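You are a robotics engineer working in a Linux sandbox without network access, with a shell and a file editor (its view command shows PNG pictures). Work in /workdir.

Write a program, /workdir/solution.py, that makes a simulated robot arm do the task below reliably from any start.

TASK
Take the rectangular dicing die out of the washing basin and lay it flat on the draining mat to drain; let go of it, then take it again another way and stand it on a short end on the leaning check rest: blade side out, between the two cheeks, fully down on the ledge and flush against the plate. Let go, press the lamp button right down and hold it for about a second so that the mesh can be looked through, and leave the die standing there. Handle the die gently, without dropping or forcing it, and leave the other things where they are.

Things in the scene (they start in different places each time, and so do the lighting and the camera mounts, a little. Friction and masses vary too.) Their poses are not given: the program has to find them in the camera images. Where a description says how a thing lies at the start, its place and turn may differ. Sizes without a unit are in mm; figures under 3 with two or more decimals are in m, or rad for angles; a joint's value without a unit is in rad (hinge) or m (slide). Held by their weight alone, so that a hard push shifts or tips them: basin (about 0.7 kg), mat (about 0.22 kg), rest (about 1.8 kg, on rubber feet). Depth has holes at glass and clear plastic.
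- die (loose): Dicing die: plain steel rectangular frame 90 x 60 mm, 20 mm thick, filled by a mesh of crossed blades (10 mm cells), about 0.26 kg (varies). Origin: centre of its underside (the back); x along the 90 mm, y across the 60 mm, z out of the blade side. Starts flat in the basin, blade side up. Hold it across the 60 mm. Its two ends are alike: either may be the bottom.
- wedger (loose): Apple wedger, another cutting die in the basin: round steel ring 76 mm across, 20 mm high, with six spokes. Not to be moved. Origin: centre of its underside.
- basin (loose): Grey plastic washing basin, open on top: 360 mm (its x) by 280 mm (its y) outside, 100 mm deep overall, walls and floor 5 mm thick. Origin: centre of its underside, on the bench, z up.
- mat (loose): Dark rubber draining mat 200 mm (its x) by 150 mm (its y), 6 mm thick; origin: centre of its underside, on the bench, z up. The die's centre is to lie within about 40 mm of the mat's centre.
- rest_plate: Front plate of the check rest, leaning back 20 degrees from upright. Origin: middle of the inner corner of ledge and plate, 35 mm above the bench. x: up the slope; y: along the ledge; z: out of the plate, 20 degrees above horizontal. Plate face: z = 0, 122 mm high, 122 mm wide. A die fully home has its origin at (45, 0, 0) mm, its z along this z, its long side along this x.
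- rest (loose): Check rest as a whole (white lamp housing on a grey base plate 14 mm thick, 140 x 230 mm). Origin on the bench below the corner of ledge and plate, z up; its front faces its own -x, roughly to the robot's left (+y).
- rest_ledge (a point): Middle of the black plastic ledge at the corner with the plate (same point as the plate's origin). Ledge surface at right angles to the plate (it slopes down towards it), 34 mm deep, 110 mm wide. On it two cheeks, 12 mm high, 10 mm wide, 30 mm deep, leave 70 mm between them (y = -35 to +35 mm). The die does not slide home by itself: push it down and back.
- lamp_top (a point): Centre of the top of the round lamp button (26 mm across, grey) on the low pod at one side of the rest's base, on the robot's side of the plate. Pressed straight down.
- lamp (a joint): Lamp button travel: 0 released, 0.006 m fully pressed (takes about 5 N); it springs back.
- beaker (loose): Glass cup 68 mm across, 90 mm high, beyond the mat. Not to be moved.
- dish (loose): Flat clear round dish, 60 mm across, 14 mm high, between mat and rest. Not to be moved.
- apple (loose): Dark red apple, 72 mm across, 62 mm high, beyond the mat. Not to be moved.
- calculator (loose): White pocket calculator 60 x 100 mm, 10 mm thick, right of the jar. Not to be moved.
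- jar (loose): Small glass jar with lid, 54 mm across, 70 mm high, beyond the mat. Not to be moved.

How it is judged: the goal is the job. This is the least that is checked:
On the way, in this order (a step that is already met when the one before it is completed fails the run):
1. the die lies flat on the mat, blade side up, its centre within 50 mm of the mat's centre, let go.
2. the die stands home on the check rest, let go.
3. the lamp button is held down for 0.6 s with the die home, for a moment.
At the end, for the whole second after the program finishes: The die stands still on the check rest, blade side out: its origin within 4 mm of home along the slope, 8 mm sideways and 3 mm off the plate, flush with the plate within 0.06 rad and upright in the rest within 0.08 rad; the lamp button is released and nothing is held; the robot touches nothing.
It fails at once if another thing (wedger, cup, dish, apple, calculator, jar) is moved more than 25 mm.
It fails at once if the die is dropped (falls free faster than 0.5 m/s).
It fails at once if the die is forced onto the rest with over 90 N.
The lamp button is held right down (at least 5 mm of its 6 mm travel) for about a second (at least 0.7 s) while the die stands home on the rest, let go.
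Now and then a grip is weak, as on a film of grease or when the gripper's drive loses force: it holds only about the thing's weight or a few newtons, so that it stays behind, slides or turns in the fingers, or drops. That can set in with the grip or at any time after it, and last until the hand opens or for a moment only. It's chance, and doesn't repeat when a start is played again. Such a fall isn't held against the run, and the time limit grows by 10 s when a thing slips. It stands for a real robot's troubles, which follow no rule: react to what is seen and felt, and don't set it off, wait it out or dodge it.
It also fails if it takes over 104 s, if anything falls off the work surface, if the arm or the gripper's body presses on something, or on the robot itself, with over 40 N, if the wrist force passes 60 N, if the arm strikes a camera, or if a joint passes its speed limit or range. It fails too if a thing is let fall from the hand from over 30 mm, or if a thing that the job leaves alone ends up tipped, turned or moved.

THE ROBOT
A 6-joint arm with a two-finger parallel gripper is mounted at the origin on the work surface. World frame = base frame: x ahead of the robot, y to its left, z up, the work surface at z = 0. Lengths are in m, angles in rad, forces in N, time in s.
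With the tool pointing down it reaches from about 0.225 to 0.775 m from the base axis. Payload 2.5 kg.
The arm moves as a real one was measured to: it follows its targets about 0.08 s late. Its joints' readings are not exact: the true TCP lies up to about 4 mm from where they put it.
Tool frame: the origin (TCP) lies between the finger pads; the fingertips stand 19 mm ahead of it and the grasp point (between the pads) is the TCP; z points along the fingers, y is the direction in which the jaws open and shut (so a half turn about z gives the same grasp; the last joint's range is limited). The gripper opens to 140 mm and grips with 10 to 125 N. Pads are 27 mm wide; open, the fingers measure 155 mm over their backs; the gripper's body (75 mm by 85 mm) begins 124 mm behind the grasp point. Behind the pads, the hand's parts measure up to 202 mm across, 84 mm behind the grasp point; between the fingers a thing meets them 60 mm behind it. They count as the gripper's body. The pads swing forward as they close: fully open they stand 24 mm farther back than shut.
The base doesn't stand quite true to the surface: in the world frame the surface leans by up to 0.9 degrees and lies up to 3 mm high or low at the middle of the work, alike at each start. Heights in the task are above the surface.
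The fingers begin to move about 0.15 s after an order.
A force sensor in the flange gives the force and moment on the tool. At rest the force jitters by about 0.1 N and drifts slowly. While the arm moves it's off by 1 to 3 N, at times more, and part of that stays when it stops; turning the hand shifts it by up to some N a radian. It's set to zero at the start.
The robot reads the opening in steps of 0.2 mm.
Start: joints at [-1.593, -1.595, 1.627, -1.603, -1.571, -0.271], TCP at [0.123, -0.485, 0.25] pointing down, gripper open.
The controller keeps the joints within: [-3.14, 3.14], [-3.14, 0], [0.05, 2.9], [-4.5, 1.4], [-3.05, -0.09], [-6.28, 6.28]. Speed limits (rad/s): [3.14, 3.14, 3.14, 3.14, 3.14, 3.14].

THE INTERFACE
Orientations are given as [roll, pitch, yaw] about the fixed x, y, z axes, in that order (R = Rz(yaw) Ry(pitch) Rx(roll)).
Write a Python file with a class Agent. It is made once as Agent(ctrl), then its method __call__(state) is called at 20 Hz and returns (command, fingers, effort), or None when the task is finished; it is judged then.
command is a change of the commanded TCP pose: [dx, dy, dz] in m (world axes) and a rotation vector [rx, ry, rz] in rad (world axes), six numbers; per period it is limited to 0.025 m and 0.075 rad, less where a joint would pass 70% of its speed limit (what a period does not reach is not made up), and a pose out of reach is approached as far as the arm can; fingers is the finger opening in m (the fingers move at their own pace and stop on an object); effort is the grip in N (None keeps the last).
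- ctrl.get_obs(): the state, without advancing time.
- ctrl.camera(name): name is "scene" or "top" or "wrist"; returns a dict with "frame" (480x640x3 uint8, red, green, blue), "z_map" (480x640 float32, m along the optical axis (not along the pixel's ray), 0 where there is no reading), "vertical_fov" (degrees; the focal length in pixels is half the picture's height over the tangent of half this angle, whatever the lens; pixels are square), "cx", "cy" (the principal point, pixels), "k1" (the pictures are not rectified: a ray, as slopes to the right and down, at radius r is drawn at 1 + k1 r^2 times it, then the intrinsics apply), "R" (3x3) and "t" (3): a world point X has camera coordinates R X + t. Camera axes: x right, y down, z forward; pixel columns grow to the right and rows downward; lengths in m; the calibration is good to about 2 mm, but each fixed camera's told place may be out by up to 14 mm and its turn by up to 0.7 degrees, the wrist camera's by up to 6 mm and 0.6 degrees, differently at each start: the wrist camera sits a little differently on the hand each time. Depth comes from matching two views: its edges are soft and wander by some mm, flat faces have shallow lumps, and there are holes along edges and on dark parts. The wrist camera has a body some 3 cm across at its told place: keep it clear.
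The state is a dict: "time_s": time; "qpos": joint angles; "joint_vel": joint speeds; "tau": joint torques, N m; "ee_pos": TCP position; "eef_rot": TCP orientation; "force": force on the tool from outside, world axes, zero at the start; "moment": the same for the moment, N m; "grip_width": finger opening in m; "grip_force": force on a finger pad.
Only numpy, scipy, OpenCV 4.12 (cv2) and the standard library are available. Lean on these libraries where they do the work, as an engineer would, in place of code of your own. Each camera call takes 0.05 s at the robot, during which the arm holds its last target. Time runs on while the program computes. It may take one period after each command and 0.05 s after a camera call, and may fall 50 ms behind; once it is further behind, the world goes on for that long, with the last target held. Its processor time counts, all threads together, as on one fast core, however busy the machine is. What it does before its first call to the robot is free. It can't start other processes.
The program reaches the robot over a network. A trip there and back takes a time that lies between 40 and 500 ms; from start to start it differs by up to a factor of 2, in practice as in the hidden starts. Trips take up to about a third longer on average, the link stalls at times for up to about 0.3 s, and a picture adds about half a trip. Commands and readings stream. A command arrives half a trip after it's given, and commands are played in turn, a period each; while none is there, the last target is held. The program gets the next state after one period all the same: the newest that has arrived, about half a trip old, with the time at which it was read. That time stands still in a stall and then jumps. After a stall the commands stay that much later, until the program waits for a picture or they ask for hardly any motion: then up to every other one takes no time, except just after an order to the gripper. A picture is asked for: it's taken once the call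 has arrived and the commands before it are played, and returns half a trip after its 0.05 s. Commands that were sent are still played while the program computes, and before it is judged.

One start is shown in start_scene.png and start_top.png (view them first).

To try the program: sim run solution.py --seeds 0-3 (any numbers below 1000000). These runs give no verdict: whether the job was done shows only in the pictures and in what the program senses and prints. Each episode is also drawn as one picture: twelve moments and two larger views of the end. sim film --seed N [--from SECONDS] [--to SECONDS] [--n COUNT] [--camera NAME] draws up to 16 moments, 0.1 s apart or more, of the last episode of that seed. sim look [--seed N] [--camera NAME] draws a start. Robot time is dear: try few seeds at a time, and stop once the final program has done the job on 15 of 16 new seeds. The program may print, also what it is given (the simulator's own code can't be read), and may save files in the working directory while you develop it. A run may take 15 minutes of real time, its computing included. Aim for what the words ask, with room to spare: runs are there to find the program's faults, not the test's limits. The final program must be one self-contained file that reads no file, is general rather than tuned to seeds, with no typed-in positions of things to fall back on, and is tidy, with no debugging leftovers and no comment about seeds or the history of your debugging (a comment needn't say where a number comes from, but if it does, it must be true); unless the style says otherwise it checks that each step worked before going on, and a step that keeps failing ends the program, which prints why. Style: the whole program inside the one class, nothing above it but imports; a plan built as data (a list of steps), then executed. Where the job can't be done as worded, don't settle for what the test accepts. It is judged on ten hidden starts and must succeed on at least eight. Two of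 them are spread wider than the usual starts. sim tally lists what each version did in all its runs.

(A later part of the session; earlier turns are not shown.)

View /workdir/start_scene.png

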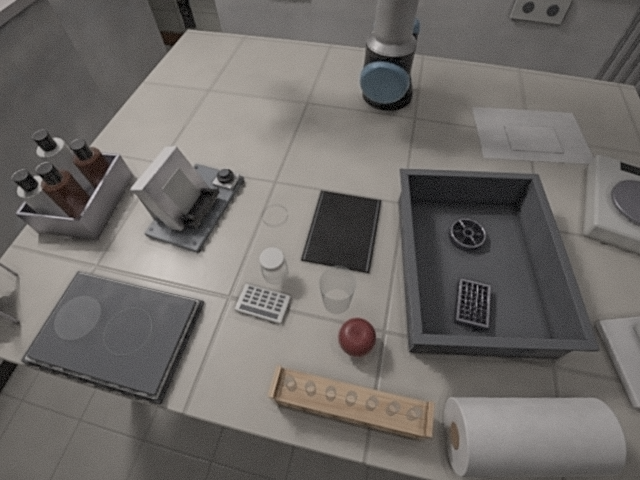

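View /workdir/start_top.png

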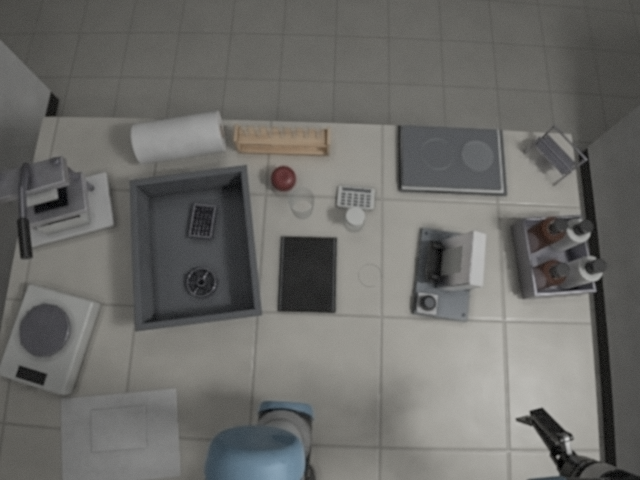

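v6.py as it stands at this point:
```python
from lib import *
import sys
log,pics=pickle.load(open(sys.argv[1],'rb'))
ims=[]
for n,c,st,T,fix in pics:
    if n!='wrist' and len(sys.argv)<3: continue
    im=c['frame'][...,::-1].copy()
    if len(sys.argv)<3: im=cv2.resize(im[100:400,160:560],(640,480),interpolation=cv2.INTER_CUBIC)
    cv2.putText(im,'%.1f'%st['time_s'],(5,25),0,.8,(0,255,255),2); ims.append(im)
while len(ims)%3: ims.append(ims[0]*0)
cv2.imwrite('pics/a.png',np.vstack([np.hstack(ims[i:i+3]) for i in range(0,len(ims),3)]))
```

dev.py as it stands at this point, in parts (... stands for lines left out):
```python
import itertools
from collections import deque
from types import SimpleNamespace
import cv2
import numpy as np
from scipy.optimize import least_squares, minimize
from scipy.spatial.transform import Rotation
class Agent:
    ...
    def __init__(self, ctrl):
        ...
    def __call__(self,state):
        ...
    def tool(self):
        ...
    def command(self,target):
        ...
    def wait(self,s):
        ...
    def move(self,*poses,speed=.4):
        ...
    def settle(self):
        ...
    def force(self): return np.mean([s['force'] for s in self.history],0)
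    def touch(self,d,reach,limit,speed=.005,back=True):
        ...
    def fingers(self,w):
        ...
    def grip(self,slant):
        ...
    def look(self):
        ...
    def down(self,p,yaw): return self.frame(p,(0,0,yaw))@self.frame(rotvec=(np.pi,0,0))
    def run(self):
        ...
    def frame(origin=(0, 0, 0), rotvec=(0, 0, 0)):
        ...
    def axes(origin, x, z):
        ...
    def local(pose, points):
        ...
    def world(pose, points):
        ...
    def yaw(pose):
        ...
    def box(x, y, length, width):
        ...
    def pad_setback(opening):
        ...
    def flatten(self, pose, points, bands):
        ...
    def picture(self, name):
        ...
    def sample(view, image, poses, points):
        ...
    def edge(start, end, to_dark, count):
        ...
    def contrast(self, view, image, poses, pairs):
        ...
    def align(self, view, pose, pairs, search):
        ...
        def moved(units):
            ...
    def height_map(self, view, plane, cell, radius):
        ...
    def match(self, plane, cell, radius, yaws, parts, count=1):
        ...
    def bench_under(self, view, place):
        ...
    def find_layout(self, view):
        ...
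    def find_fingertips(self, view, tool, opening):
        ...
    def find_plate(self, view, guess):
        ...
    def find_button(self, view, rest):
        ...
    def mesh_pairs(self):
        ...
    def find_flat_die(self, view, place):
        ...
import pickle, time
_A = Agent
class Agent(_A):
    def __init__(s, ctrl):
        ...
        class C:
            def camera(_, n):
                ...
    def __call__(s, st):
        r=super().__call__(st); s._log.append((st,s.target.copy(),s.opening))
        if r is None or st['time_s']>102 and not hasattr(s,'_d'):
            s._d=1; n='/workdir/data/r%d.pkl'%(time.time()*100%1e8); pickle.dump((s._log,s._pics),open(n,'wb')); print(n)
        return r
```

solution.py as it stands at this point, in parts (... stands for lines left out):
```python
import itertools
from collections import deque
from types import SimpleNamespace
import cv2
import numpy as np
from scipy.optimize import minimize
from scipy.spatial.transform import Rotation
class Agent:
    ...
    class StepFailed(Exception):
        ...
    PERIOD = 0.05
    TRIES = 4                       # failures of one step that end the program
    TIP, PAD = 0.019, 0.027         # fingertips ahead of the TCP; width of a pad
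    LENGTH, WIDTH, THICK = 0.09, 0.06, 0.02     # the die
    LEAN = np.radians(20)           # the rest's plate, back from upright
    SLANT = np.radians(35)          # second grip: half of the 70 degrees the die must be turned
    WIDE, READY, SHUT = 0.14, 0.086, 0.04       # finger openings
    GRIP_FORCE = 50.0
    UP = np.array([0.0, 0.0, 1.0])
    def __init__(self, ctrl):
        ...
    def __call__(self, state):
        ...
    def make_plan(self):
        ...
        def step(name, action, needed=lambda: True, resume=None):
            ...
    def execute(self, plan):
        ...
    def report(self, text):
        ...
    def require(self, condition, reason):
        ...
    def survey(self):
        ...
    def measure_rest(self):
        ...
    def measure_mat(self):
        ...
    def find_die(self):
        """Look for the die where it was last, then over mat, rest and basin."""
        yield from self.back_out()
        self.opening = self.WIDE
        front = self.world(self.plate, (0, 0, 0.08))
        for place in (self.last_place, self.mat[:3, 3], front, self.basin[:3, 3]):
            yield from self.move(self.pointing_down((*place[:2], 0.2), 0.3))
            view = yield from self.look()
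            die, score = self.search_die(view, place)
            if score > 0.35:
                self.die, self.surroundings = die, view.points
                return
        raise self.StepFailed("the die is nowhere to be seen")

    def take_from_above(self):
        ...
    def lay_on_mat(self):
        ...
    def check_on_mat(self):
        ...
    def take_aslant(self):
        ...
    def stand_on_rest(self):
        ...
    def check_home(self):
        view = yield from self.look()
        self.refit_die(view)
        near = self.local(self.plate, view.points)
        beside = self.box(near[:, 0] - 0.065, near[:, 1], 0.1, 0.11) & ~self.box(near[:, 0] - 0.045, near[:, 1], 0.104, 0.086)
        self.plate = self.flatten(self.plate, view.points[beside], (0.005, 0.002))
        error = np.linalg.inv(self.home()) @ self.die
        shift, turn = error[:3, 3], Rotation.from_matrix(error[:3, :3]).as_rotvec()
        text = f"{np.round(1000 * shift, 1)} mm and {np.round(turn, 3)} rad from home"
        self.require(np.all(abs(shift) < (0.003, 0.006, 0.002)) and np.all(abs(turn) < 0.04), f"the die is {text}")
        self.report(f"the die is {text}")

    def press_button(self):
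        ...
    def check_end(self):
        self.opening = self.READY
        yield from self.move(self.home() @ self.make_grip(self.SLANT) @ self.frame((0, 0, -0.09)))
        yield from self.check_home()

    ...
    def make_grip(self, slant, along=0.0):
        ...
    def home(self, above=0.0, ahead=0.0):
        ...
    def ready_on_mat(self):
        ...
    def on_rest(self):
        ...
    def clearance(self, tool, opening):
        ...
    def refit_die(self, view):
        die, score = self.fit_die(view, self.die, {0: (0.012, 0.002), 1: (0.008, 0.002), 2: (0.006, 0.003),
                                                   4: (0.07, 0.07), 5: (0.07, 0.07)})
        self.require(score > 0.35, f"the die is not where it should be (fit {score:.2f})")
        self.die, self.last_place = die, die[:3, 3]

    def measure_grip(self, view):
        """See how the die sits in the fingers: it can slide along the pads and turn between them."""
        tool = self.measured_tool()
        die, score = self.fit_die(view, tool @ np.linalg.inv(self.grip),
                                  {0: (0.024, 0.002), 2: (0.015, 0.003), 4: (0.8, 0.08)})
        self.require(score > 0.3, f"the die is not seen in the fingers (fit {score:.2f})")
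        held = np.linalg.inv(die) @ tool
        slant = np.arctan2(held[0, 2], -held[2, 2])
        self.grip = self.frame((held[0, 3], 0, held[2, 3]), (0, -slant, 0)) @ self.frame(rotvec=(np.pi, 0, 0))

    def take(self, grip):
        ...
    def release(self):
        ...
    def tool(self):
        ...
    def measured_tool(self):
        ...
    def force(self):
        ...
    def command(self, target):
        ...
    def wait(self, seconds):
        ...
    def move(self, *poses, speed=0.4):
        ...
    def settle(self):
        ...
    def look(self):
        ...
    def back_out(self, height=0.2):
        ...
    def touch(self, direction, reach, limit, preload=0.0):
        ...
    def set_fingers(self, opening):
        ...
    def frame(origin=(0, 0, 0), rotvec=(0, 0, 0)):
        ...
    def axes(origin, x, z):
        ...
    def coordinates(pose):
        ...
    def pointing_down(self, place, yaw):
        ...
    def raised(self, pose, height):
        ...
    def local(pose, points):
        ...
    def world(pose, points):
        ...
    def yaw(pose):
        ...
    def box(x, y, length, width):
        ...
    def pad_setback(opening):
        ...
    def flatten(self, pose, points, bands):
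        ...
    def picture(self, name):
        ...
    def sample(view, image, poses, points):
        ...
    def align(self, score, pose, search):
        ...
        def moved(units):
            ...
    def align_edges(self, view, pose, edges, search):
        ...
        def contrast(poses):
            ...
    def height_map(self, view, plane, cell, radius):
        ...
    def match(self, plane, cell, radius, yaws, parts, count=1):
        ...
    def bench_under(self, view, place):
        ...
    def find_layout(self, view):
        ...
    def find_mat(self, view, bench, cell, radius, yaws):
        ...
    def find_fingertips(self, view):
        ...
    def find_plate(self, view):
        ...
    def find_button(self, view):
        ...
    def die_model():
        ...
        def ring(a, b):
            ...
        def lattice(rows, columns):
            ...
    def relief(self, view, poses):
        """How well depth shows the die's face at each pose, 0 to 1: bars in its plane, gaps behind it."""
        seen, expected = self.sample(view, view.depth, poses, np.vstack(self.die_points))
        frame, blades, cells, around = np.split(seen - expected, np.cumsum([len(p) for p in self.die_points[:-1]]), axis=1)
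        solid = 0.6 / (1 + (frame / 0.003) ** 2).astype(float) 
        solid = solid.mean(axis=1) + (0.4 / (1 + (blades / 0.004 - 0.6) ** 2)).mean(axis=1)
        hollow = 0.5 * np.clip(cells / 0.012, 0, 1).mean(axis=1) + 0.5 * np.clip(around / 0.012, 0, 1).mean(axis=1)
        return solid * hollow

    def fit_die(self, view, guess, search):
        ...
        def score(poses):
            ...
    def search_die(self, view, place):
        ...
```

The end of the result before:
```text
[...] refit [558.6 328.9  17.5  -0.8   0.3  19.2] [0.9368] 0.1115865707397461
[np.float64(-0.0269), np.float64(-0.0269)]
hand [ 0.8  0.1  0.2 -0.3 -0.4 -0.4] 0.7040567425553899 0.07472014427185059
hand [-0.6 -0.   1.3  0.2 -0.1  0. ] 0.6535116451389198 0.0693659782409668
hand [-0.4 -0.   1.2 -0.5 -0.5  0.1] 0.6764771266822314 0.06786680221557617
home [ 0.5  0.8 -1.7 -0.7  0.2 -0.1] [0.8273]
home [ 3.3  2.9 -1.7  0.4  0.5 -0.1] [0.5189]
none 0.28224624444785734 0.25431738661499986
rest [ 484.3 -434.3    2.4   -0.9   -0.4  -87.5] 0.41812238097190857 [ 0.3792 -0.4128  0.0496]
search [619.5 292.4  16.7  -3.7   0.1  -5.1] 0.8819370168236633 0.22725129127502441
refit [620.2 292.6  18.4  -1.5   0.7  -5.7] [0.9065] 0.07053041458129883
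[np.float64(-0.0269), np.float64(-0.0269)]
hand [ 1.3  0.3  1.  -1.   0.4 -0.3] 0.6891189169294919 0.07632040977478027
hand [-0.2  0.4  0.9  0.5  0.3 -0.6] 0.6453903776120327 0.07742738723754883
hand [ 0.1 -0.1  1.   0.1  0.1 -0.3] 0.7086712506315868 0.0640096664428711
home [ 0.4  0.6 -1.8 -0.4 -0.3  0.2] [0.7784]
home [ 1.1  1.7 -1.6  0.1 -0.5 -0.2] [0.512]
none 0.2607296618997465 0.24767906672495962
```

```bash
cd /workdir; python3 - <<'E'
s=open('solution.py').read()
s=s.replace("self.die, self.surroundings = die, view.points\n","self.die, self.surroundings = die, view.points[view.points[:, 2] < 0.17]\n")
s=s.replace("score > 0.35","score > 0.4").replace("score > 0.3,","score > 0.4,")
s=s.replace("""        self.die, self.last_place = die, die[:3, 3]
""","""        if die[:3, 2] @ self.mat[:3, 2] > np.cos(0.05):     # lying flat: the bench gives its tilt best
            die = self.axes(die[:3, 3], die[:3, 0], self.mat[:3, 2])
        self.die, self.last_place = die, die[:3, 3]
""")
s=s.replace("""        solid = 0.6 / (1 + (frame / 0.003) ** 2).astype(float) 
        solid = solid.mean(axis=1) + (0.4""","""        solid = (0.6 / (1 + (frame / 0.003) ** 2)).mean(axis=1) + (0.4""")
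s=s.replace("(0.003, 0.006, 0.002))","(0.003, 0.006, 0.003))")
open('solution.py','w').write(s)
E
cat > dbg.txt <<'E'


import pickle, time
_A = Agent
class Agent(_A):
    def __init__(s, ctrl):
        s._log=[]; s._pics=[]
        class C:
            def camera(_, n):
                d=ctrl.camera(n); s._pics.append((n,d,s.state,s.tool(),s.mount_fix.copy(),dict(plate=s.plate,mat=s.mat,die=s.die,grip=s.grip,last=s.last_place))); return d
            get_obs=ctrl.get_obs
        super().__init__(C())
    def report(s,t):
        if not t.endswith('done'): super().report(t)
    def measure_grip(s,v):
        g=s.grip; super().measure_grip(v); e=g@np.linalg.inv(s.grip)
        print('   grip moved',(e[:3,3]*1000).round(1),np.degrees(Rotation.from_matrix(e[:3,:3]).as_rotvec()).round(1),'F',round(s.state['grip_force']))
    def touch(s,d,*a,**k):
        yield from s.settle()
        p=s.target[:3].copy(); n=len(s._log); f=s.force(); r=yield from super().touch(d,*a,**k)
        print('   touch',r,round((s.target[:3]-p)@d*1000,1),'peak',round(max((f-l[0]['force'])@d for l in s._log[n:]),1),'t',round(s.state['time_s'],1))
        return r
    def __call__(s, st):
        r=super().__call__(st); s._log.append((st,s.target.copy(),s.opening,s.holding))
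        if r is None or st['time_s']>102 and not hasattr(s,'_d'):
            g=[l[0]['grip_force'] for l in s._log if l[3]]
            s._d=1; n='/workdir/data/r%d.pkl'%(time.time()*100%1e8); pickle.dump((s._log,s._pics),open(n,'wb')); print(n,'min grip',min(g,default=0))
        return r
E
cat solution.py dbg.txt > dev.py; time sim run dev.py --seeds 2-7
```

```text
seed 2: ran (41.94 s, 0.42 s of it while the program computed)
  peaks (forces smoothed over 0.04 s; joint_speed as a share of its limit): {'wrist_N': 17.02, 'joint_speed': 0.55}
  printed:
       grip moved [ 0.4 -0.  -0.1] [ 0.   0.5 -0. ] F 52
       touch True 5.3 peak 10.7 t 19.2
       grip moved [ 0.9 -0.   0.8] [0.  0.6 0. ] F 50
       touch True 3.7 peak 6.9 t 28.2
       touch True 4.9 peak 6.3 t 30.4
     31.8 s  the die is [ 0.5  0.1 -1.8] mm and [-0.01  -0.002  0.007] rad from home
       touch True 9.8 peak 17.6 t 37.6
     39.3 s  the button was held 6.5 mm down with 7.1 N
     40.4 s  the die is [-0.  -0.3 -2.4] mm and [-0.     0.001 -0.001] rad from home
    /workdir/data/r21799492.pkl min grip 49.51804525253465
seed 3: ran (39.71 s, 0.41 s of it while the program computed)
  peaks (forces smoothed over 0.04 s; joint_speed as a share of its limit): {'wrist_N': 17.52, 'joint_speed': 0.57}
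  printed:
       grip moved [ 0.4 -0.  -0. ] [ 0.  -0.3  0. ] F 52
       touch True 4.5 peak 11.1 t 17.5
       grip moved [ 0.7 -0.   0.5] [-0.   0.3 -0. ] F 50
       touch True 3.4 peak 6.3 t 26.1
       touch True 4.7 peak 6.1 t 28.2
     29.4 s  the die is [ 0.5 -0.  -1.4] mm and [-0.001 -0.001 -0.001] rad from home
       touch True 10.7 peak 17.9 t 35.4
     37.0 s  the button was held 7.4 mm down with 7.3 N
     38.1 s  the die is [ 0.1 -0.2 -2.1] mm and [ 0.022  0.003 -0.006] rad from home
    /workdir/data/r21799112.pkl min grip 50.13326168060303
seed 4: ran (43.86 s, 0.44 s of it while the program computed)
  peaks (forces smoothed over 0.04 s; joint_speed as a share of its limit): {'wrist_N': 16.22, 'joint_speed': 0.54}
  printed:
       grip moved [ 0.7 -0.  -0.2] [-0.  0.  0.] F 52
       touch True 5.4 peak 9.4 t 19.2
       grip moved [1.1 0.  0.8] [-0.   0.6  0. ] F 50
       touch True 3.4 peak 7.5 t 28.6
       touch True 5.0 peak 5.1 t 31.6
     32.9 s  the die is [ 0.9  0.2 -1.2] mm and [-0.01  -0.002  0.004] rad from home
       touch True 10.4 peak 14.9 t 39.5
     41.1 s  the button was held 7.2 mm down with 5.3 N
     42.2 s  the die is [ 0.2  0.3 -2.1] mm and [-0.017 -0.019 -0.001] rad from home
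    /workdir/data/r21799775.pkl min grip 49.79347586631775
seed 5: ran (42.03 s, 0.46 s of it while the program computed)
  peaks (forces smoothed over 0.04 s; joint_speed as a share of its limit): {'wrist_N': 16.22, 'joint_speed': 0.58}
  printed:
       grip moved [ 0.3 -0.   0.2] [-0.  -0.1 -0. ] F 51
       touch True 4.8 peak 11.7 t 19.1
       grip moved [ 0.6 -0.   0.5] [0.  0.3 0. ] F 50
       touch True 3.8 peak 7.3 t 28.1
       touch True 4.8 peak 6.4 t 30.3
     31.5 s  the die is [ 0.9  0.3 -1.5] mm and [ 0.006 -0.002  0.006] rad from home
       touch True 11.0 peak 15.9 t 37.7
     39.4 s  the button was held 7.8 mm down with 6.1 N
     40.4 s  the die is [ 0.4  0.1 -2.3] mm and [ 0.016 -0.018  0.007] rad from home
    /workdir/data/r21799503.pkl min grip 50.41645248304121
seed 6: ran (45.6 s, 0.46 s of it while the program computed)
  peaks (forces smoothed over 0.04 s; joint_speed as a share of its limit): {'wrist_N': 22.69, 'joint_speed': 0.5}
  printed:
       grip moved [0.1 0.  0.3] [-0.  -0.4 -0. ] F 51
       touch True 3.8 peak 7.5 t 20.1
       grip moved [0.8 0.  0.7] [-0.   0.3 -0. ] F 50
       touch True 2.9 peak 7.0 t 30.3
       touch True 4.4 peak 6.9 t 33.1
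     34.5 s  the die is [ 0.4 -0.4 -1.4] mm and [0.003 0.003 0.004] rad from home
       touch True 9.2 peak 20.2 t 40.9
     42.5 s  the button was held 6.0 mm down with 7.3 N
     43.8 s  the die is [ 0.2  0.2 -1.9] mm and [ 0.002  0.008 -0.001] rad from home
    /workdir/data/r21807926.pkl min grip 50.32308754911355
seed 7: ran (39.97 s, 0.42 s of it while the program computed)
  peaks (forces smoothed over 0.04 s; joint_speed as a share of its limit): {'wrist_N': 18.05, 'joint_speed': 0.4}
  printed:
       grip moved [ 0.7 -0.   0. ] [ 0.   0.1 -0. ] F 52
       touch True 2.9 peak 5.7 t 17.4
       grip moved [ 0.9 -0.   0.8] [-0.   0.1 -0. ] F 50
       touch True 3.4 peak 8.9 t 26.4
       touch True 4.5 peak 7.2 t 28.6
     29.8 s  the die is [ 0.6 -0.3 -1.3] mm and [-0.    -0.001  0.001] rad from home
       touch True 9.8 peak 18.4 t 35.6
     37.2 s  the button was held 6.5 mm down with 7.2 N
     38.3 s  the die is [-0.1 -0.6 -2. ] mm and [ 0.006  0.002 -0.003] rad from home
    /workdir/data/r21807542.pkl min grip 22.135343849658966
seed 2 drawn, picture: /workdir/pics/film_17_2.png
seed 3 drawn, picture: /workdir/pics/film_17_3.png
seed 4 drawn, picture: /workdir/pics/film_17_4.png
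seed 5 drawn, picture: /workdir/pics/film_17_5.png
seed 6 drawn, picture: /workdir/pics/film_17_6.png
seed 7 drawn, picture: /workdir/pics/film_17_7.png
6 run

real	2m53.673s
user	0m0.063s
sys	0m0.011s
```

```bash
cd /workdir; python3 - <<'E'
import pickle,numpy as np
log,p=pickle.load(open('data/r21807542.pkl','rb'))
for st,t,o,h in log:
    if h and st['grip_force']<48: print(round(st['time_s'],2),st['grip_force'],st['grip_width'],st['ee_pos'].round(3),st['force'].round(1))
E
```

View /workdir/pics/film_17_7.png

```text
17.05 29.376770853996277 0.05865 [ 0.529 -0.06   0.023] [-4.8  0.2 -2.7]
17.09 24.077041447162628 0.05888 [ 0.53  -0.06   0.023] [-5.9 -0.   0.2]
17.15 22.557600438594818 0.05888 [ 0.53  -0.06   0.023] [-6.8  0.3  2.1]
17.2 22.466368675231934 0.05888 [ 0.53  -0.06   0.023] [-6.3  1.2  2.2]
17.26 22.45619773864746 0.05888 [ 0.53  -0.06   0.022] [-6.2  1.1  2.2]
17.3 22.135343849658966 0.05888 [ 0.53  -0.06   0.022] [-4.4  1.  -1.4]
```

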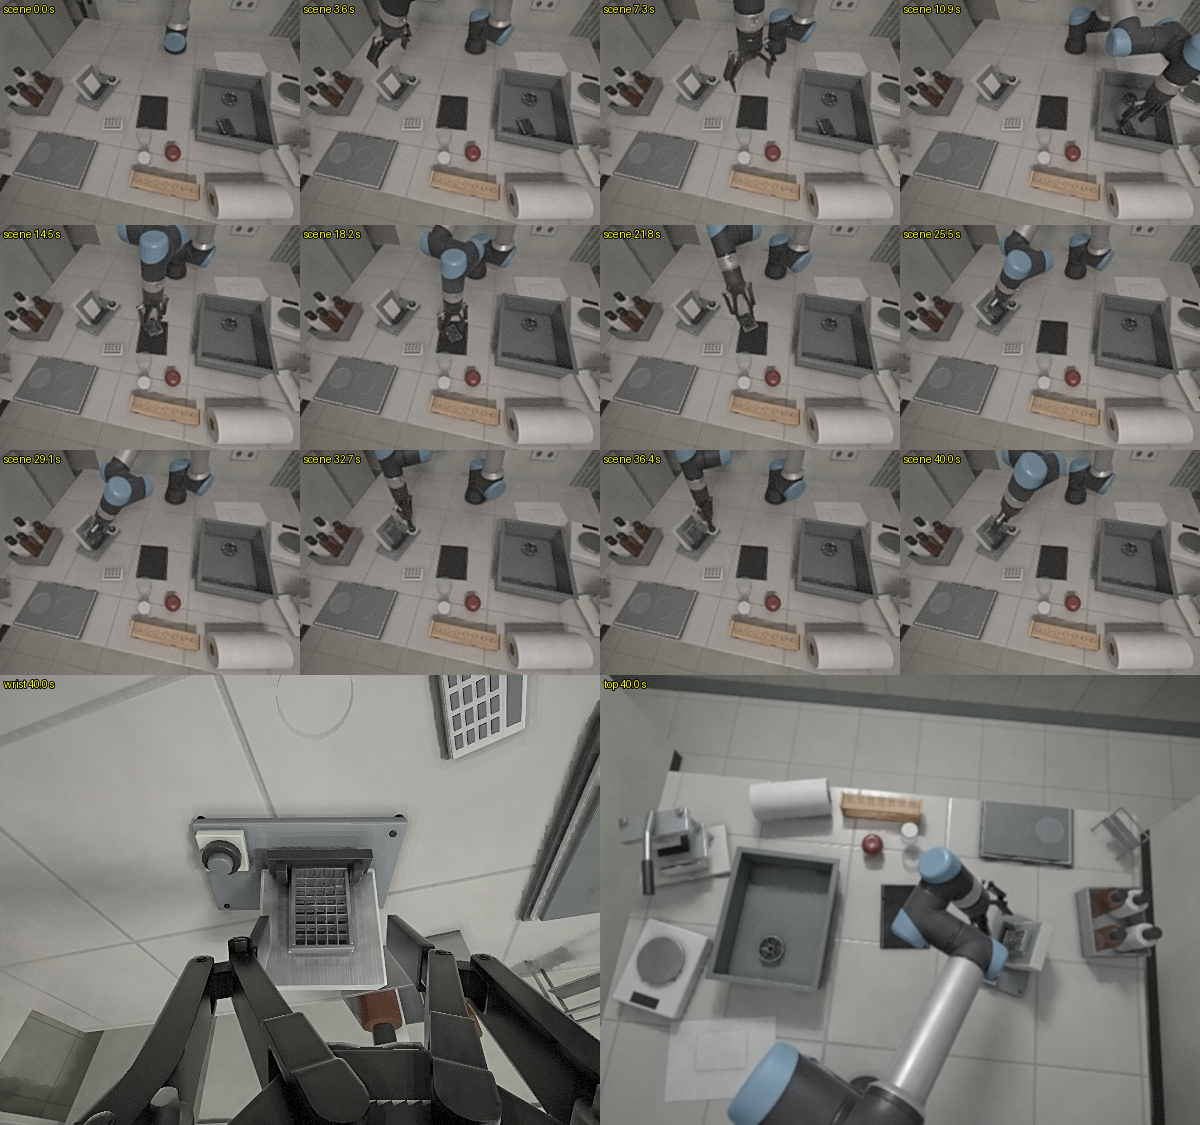

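```bash
cd /workdir; python3 - <<'E'
s=open('solution.py').read()
s=s.replace("""        shift, turn = error[:3, 3], Rotation.from_matrix(error[:3, :3]).as_rotvec()
""","""        shift = error[:3, 3] + (0, 0, 0.0014)               # soft depth shows the narrow frame this much too low
        turn = Rotation.from_matrix(error[:3, :3]).as_rotvec()
""").replace("(0.003, 0.006, 0.003))","(0.003, 0.006, 0.002))").replace("self.frame((0, 0, -0.09)))","self.frame((0, 0, -0.055)))")
open('solution.py','w').write(s)
E
cat > inj.txt <<'E'


import os, json
_B = Agent
class Agent(_B):
    def __init__(s, ctrl):
        super().__init__(ctrl); s._n=0; s._t=None; s._was=False; s._inj=None
        for i,c in enumerate(json.load(open('/workdir/inj.json'))):
            try: os.mkdir('/workdir/data/lock%d'%i); s._inj=c; break
            except FileExistsError: pass
        print('inject',s._inj)
    def __call__(s, st):
        r=super().__call__(st)
        if s.holding and not s._was: s._n+=1; s._k=0
        s._was=s.holding
        if r is not None and s._inj and s._n==s._inj[0] and s.holding:
            s._k+=1
            if s._inj[1]*20<=s._k<s._inj[1]*20+3: r=(r[0],.063,r[2])
        return r
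E
echo '[[1,1.2],[2,1.3],[2,2.0],[2,2.7]]' > inj.json; rm -rf data/lock*; cat solution.py dbg.txt inj.txt > dev.py; time sim run dev.py --seeds 8-11
```

```text
seed 8: ran (58.51 s, 0.65 s of it while the program computed)
  peaks (forces smoothed over 0.04 s; joint_speed as a share of its limit): {'wrist_N': 18.5, 'joint_speed': 0.64}
  printed:
    inject [2, 1.3]
       grip moved [ 0.3 -0.   0.3] [-0.   0.1  0. ] F 50
       touch True 4.1 peak 17.2 t 18.7
     24.2 s  stand the die on the rest: failed, the die slipped out of the fingers
       grip moved [ 1.1 -0.   0.1] [-0.  -0.8 -0. ] F 50
       touch True 1.3 peak 9.9 t 35.1
       grip moved [ 0.7 -0.   1.1] [-0.   0.5 -0. ] F 50
       touch True 3.0 peak 11.2 t 45.1
       touch True 3.7 peak 4.7 t 47.4
     48.6 s  the die is [-0.1 -0.7 -0.1] mm and [-0.008  0.    -0.001] rad from home
       touch True 7.8 peak 18.5 t 54.0
     55.7 s  the button was held 4.5 mm down with 6.1 N
     56.8 s  the die is [ 0.1 -0.3 -0.3] mm and [-0.012  0.007  0.001] rad from home
    /workdir/data/r21823650.pkl min grip 0.0
seed 9: stopped at 24.59 s: the force at the wrist passed 60 N (24.59 s, 0.4 s of it while the program computed)
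  peaks (forces smoothed over 0.04 s; joint_speed as a share of its limit): {'wrist_N': 62.77, 'joint_speed': 0.46}
  printed:
    inject [2, 2.7]
       grip moved [-0.1 -0.   0.2] [ 0.   0.3 -0. ] F 52
       touch True 6.1 peak 12.7 t 17.6
       grip moved [0.2 0.  0.2] [0.  0.4 0. ] F 50
seed 10: ran (47.72 s, 0.55 s of it while the program computed)
  peaks (forces smoothed over 0.04 s; joint_speed as a share of its limit): {'wrist_N': 15.1, 'joint_speed': 0.45}
  printed:
    inject [1, 1.2]
     13.9 s  lay the die on the mat: failed, the die slipped out of the fingers
       grip moved [0.5 0.  0.7] [-0.   0.4 -0. ] F 52
       touch True 6.2 peak 15.5 t 24.9
       grip moved [0.9 0.  0.2] [0.  0.2 0. ] F 50
       touch True 4.1 peak 6.9 t 33.9
       touch True 4.6 peak 6.7 t 36.1
     37.3 s  the die is [ 0.5  0.1 -0.2] mm and [0.004 0.003 0.01 ] rad from home
       touch True 10.7 peak 15.8 t 43.4
     45.1 s  the button was held 7.4 mm down with 5.9 N
     46.1 s  the die is [ 0.4 -0.2 -0.3] mm and [ 0.009  0.002 -0.003] rad from home
    /workdir/data/r21821680.pkl min grip 0.0
seed 11: ran (63.16 s, 0.68 s of it while the program computed)
  peaks (forces smoothed over 0.04 s; joint_speed as a share of its limit): {'wrist_N': 18.71, 'joint_speed': 0.49}
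  printed:
    inject [2, 2.0]
       grip moved [ 0.3  0.  -0.2] [ 0.  -0.4 -0. ] F 50
       touch True 4.8 peak 15.9 t 19.6
     26.1 s  stand the die on the rest: failed, the die slipped out of the fingers
       grip moved [ 0.8 -0.  -0.1] [-0.   0.1  0. ] F 52
       touch True 5.8 peak 9.3 t 39.9
       grip moved [ 1.4 -0.   0.7] [-0.   0.3 -0. ] F 50
       touch True 4.0 peak 9.7 t 49.5
       touch True 4.6 peak 6.5 t 51.7
     52.9 s  the die is [ 0.2 -1.  -0.8] mm and [ 0.007 -0.003  0.005] rad from home
       touch True 9.2 peak 17.6 t 58.7
     60.4 s  the button was held 5.9 mm down with 6.8 N
     61.5 s  the die is [ 0.1 -0.4 -0.6] mm and [ 0.004 -0.003  0.003] rad from home
    /workdir/data/r21824195.pkl min grip 0.0
seed 8 drawn, picture: /workdir/pics/film_21_8.png
seed 9 drawn, picture: /workdir/pics/film_21_9.png
seed 10 drawn, picture: /workdir/pics/film_21_10.png
seed 11 drawn, picture: /workdir/pics/film_21_11.png
4 run

real	2m5.845s
user	0m0.050s
sys	0m0.008s
```

```bash
cd /workdir; sim film --seed 9 --from 23.1 --to 24.6 --n 16 --camera wrist;  sim film --seed 11 --from 25.3 --to 33 --n 16 --camera scene; python3 v6.py data/r21824195.pkl;python3 - <<'E'
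import pickle,numpy as np
log,p=pickle.load(open('data/r21823650.pkl','rb'))
for st,t,o,h in log:
    if 51<st['time_s']<54.3: print(round(st['time_s'],2),st['ee_pos'].round(4),st['force'].round(1))
E
```

```text
picture: /workdir/pics/part_0_9.png
picture: /workdir/pics/part_1_11.png
51.02 [ 0.3759 -0.3326  0.0679] [ 7.9 10.   0.1]
51.08 [ 0.3759 -0.3327  0.068 ] [ 7.4  9.9 -0. ]
51.12 [ 0.3759 -0.3327  0.068 ] [7.6 9.9 0. ]
51.17 [ 0.3759 -0.3327  0.068 ] [ 7.7  9.7 -0.4]
51.23 [ 0.3759 -0.3327  0.068 ] [ 7.7 10.  -0.2]
51.26 [ 0.3759 -0.3327  0.068 ] [ 7.5  9.9 -0.2]
51.33 [ 0.376  -0.3327  0.068 ] [7.7 9.8 0. ]
51.37 [ 0.3759 -0.3327  0.0678] [ 7.4 10.   0.1]
51.42 [ 0.3759 -0.3327  0.0676] [ 7.6 10.3  0. ]
51.48 [ 0.3759 -0.3327  0.0675] [ 7.8  9.9 -0. ]
51.52 [ 0.3759 -0.3327  0.0673] [ 7.6 10.4 -0.3]
51.58 [ 0.3759 -0.3327  0.0672] [ 7.6 10.2 -0.3]
51.62 [ 0.3759 -0.3327  0.067 ] [ 7.9 10.2 -0.4]
51.67 [ 0.3759 -0.3327  0.0668] [ 7.6 10.5 -0.3]
51.71 [ 0.3759 -0.3327  0.0667] [ 7.9 10.6 -0.2]
51.76 [ 0.3759 -0.3327  0.0666] [ 7.6 10.7  1. ]
51.82 [ 0.3759 -0.3327  0.0664] [ 7.4 10.8  1.1]
51.87 [ 0.3759 -0.3327  0.0663] [ 7.5 11.   1.5]
51.92 [ 0.3759 -0.3327  0.0661] [ 7.6 10.8  1.6]
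51.97 [ 0.376  -0.3327  0.066 ] [ 7.2 11.1  1.8]
52.02 [ 0.3759 -0.3327  0.0658] [ 7.4 11.2  1.8]
52.06 [ 0.3759 -0.3327  0.0657] [ 7.5 11.1  1.8]
52.12 [ 0.3759 -0.3327  0.0655] [ 7.1 11.2  2.1]
52.17 [ 0.3759 -0.3327  0.0653] [ 7.5 11.   2.1]
52.22 [ 0.376  -0.3327  0.0652] [ 7.6 10.9  1.8]
52.27 [ 0.3759 -0.3327  0.065 ] [ 7.3 11.   2.2]
52.33 [ 0.376  -0.3327  0.0648] [ 7.4 11.   2. ]
52.36 [ 0.376  -0.3327  0.0647] [ 7.5 10.9  2.6]
52.4 [ 0.376  -0.3327  0.0646] [ 7.  11.3  2.5]
52.48 [ 0.3759 -0.3327  0.0643] [ 7.3 11.5  2.9]
52.52 [ 0.376  -0.3327  0.0641] [ 7.3 11.4  3. ]
52.57 [ 0.3759 -0.3327  0.064 ] [ 7.4 11.6  3.2]
52.6 [ 0.376  -0.3327  0.0639] [ 7.2 11.4  2.9]
52.67 [ 0.376  -0.3327  0.0636] [ 7.3 11.7  3.4]
52.72 [ 0.376  -0.3327  0.0635] [ 7.2 11.6  3.6]
52.77 [ 0.376  -0.3327  0.0633] [ 6.9 11.8  3.6]
52.83 [ 0.376  -0.3327  0.0631] [ 7.4 11.9  3.9]
52.86 [ 0.376  -0.3327  0.063 ] [ 7.3 12.   3.6]
52.92 [ 0.376  -0.3327  0.0628] [ 7.3 11.8  3.7]
52.96 [ 0.376  -0.3327  0.0626] [ 7.1 11.7  3.8]
52.98 [ 0.376  -0.3327  0.0626] [ 7.5 11.5  3.5]
52.98 [ 0.376  -0.3327  0.0626] [ 7.5 11.5  3.5]
52.98 [ 0.376  -0.3327  0.0626] [ 7.5 11.5  3.5]
53.17 [ 0.376  -0.3327  0.062 ] [ 7.8 11.8  3.9]
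53.21 [ 0.376  -0.3327  0.0619] [ 7.4 11.8  3.7]
53.27 [ 0.376  -0.3327  0.0619] [ 7.4 12.   3.9]
53.33 [ 0.376  -0.3327  0.0617] [ 7.6 12.   4.2]
53.38 [ 0.376  -0.3327  0.0616] [ 7.5 11.9  4.1]
53.42 [ 0.376  -0.3327  0.0615] [ 7.4 11.9  4.3]
53.47 [ 0.376  -0.3327  0.0614] [ 7.8 12.   4.1]
53.52 [ 0.376  -0.3327  0.0612] [ 7.2 12.4  4.4]
53.56 [ 0.376  -0.3327  0.0611] [ 7.3 12.   4.3]
53.62 [ 0.376  -0.3327  0.0609] [ 7.  12.3  4.4]
53.67 [ 0.376  -0.3327  0.0607] [ 7.  12.3  4.8]
53.72 [ 0.376  -0.3327  0.0605] [ 6.9 12.   4.8]
53.77 [ 0.376  -0.3328  0.0604] [ 6.1 13.2  8.4]
53.81 [ 0.376  -0.3328  0.0603] [ 5.5 13.9 10. ]
53.88 [ 0.376  -0.3328  0.0603] [ 4.5 14.9 13.3]
53.92 [ 0.376  -0.3328  0.0602] [ 3.6 15.7 15.7]
53.97 [ 0.376  -0.3328  0.0601] [ 3.1 16.6 18.1]
54.02 [ 0.376  -0.3328  0.0603] [ 4.5 14.4 10.8]
54.08 [ 0.376  -0.3327  0.0605] [ 6.2 12.4  5.3]
54.12 [ 0.376  -0.3327  0.0605] [ 6.1 12.4  5.1]
54.17 [ 0.376  -0.3327  0.0605] [ 6.4 12.   5.6]
54.22 [ 0.376  -0.3327  0.0605] [ 6.2 12.3  5.6]
54.26 [ 0.376  -0.3328  0.0605] [ 6.3 12.   5.7]
Traceback (most recent call last):
  File "/workdir/v6.py", line 5, in <module>
    for n,c,st,T,fix in pics:
        ^^^^^^^^^^^^
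ValueError: too many values to unpack (expected 5)
```

```bash
cd /workdir; sed -i 's/for n,c,st,T,fix in pics/for n,c,st,T,fix,*_ in pics/' v6.py; sim film --seed 9 --from 23.1 --to 24.6 --n 16 --camera scene
```

View /workdir/pics/part_0_9.png

View /workdir/pics/part_1_11.png

```text
picture: /workdir/pics/part_2_9.png
```

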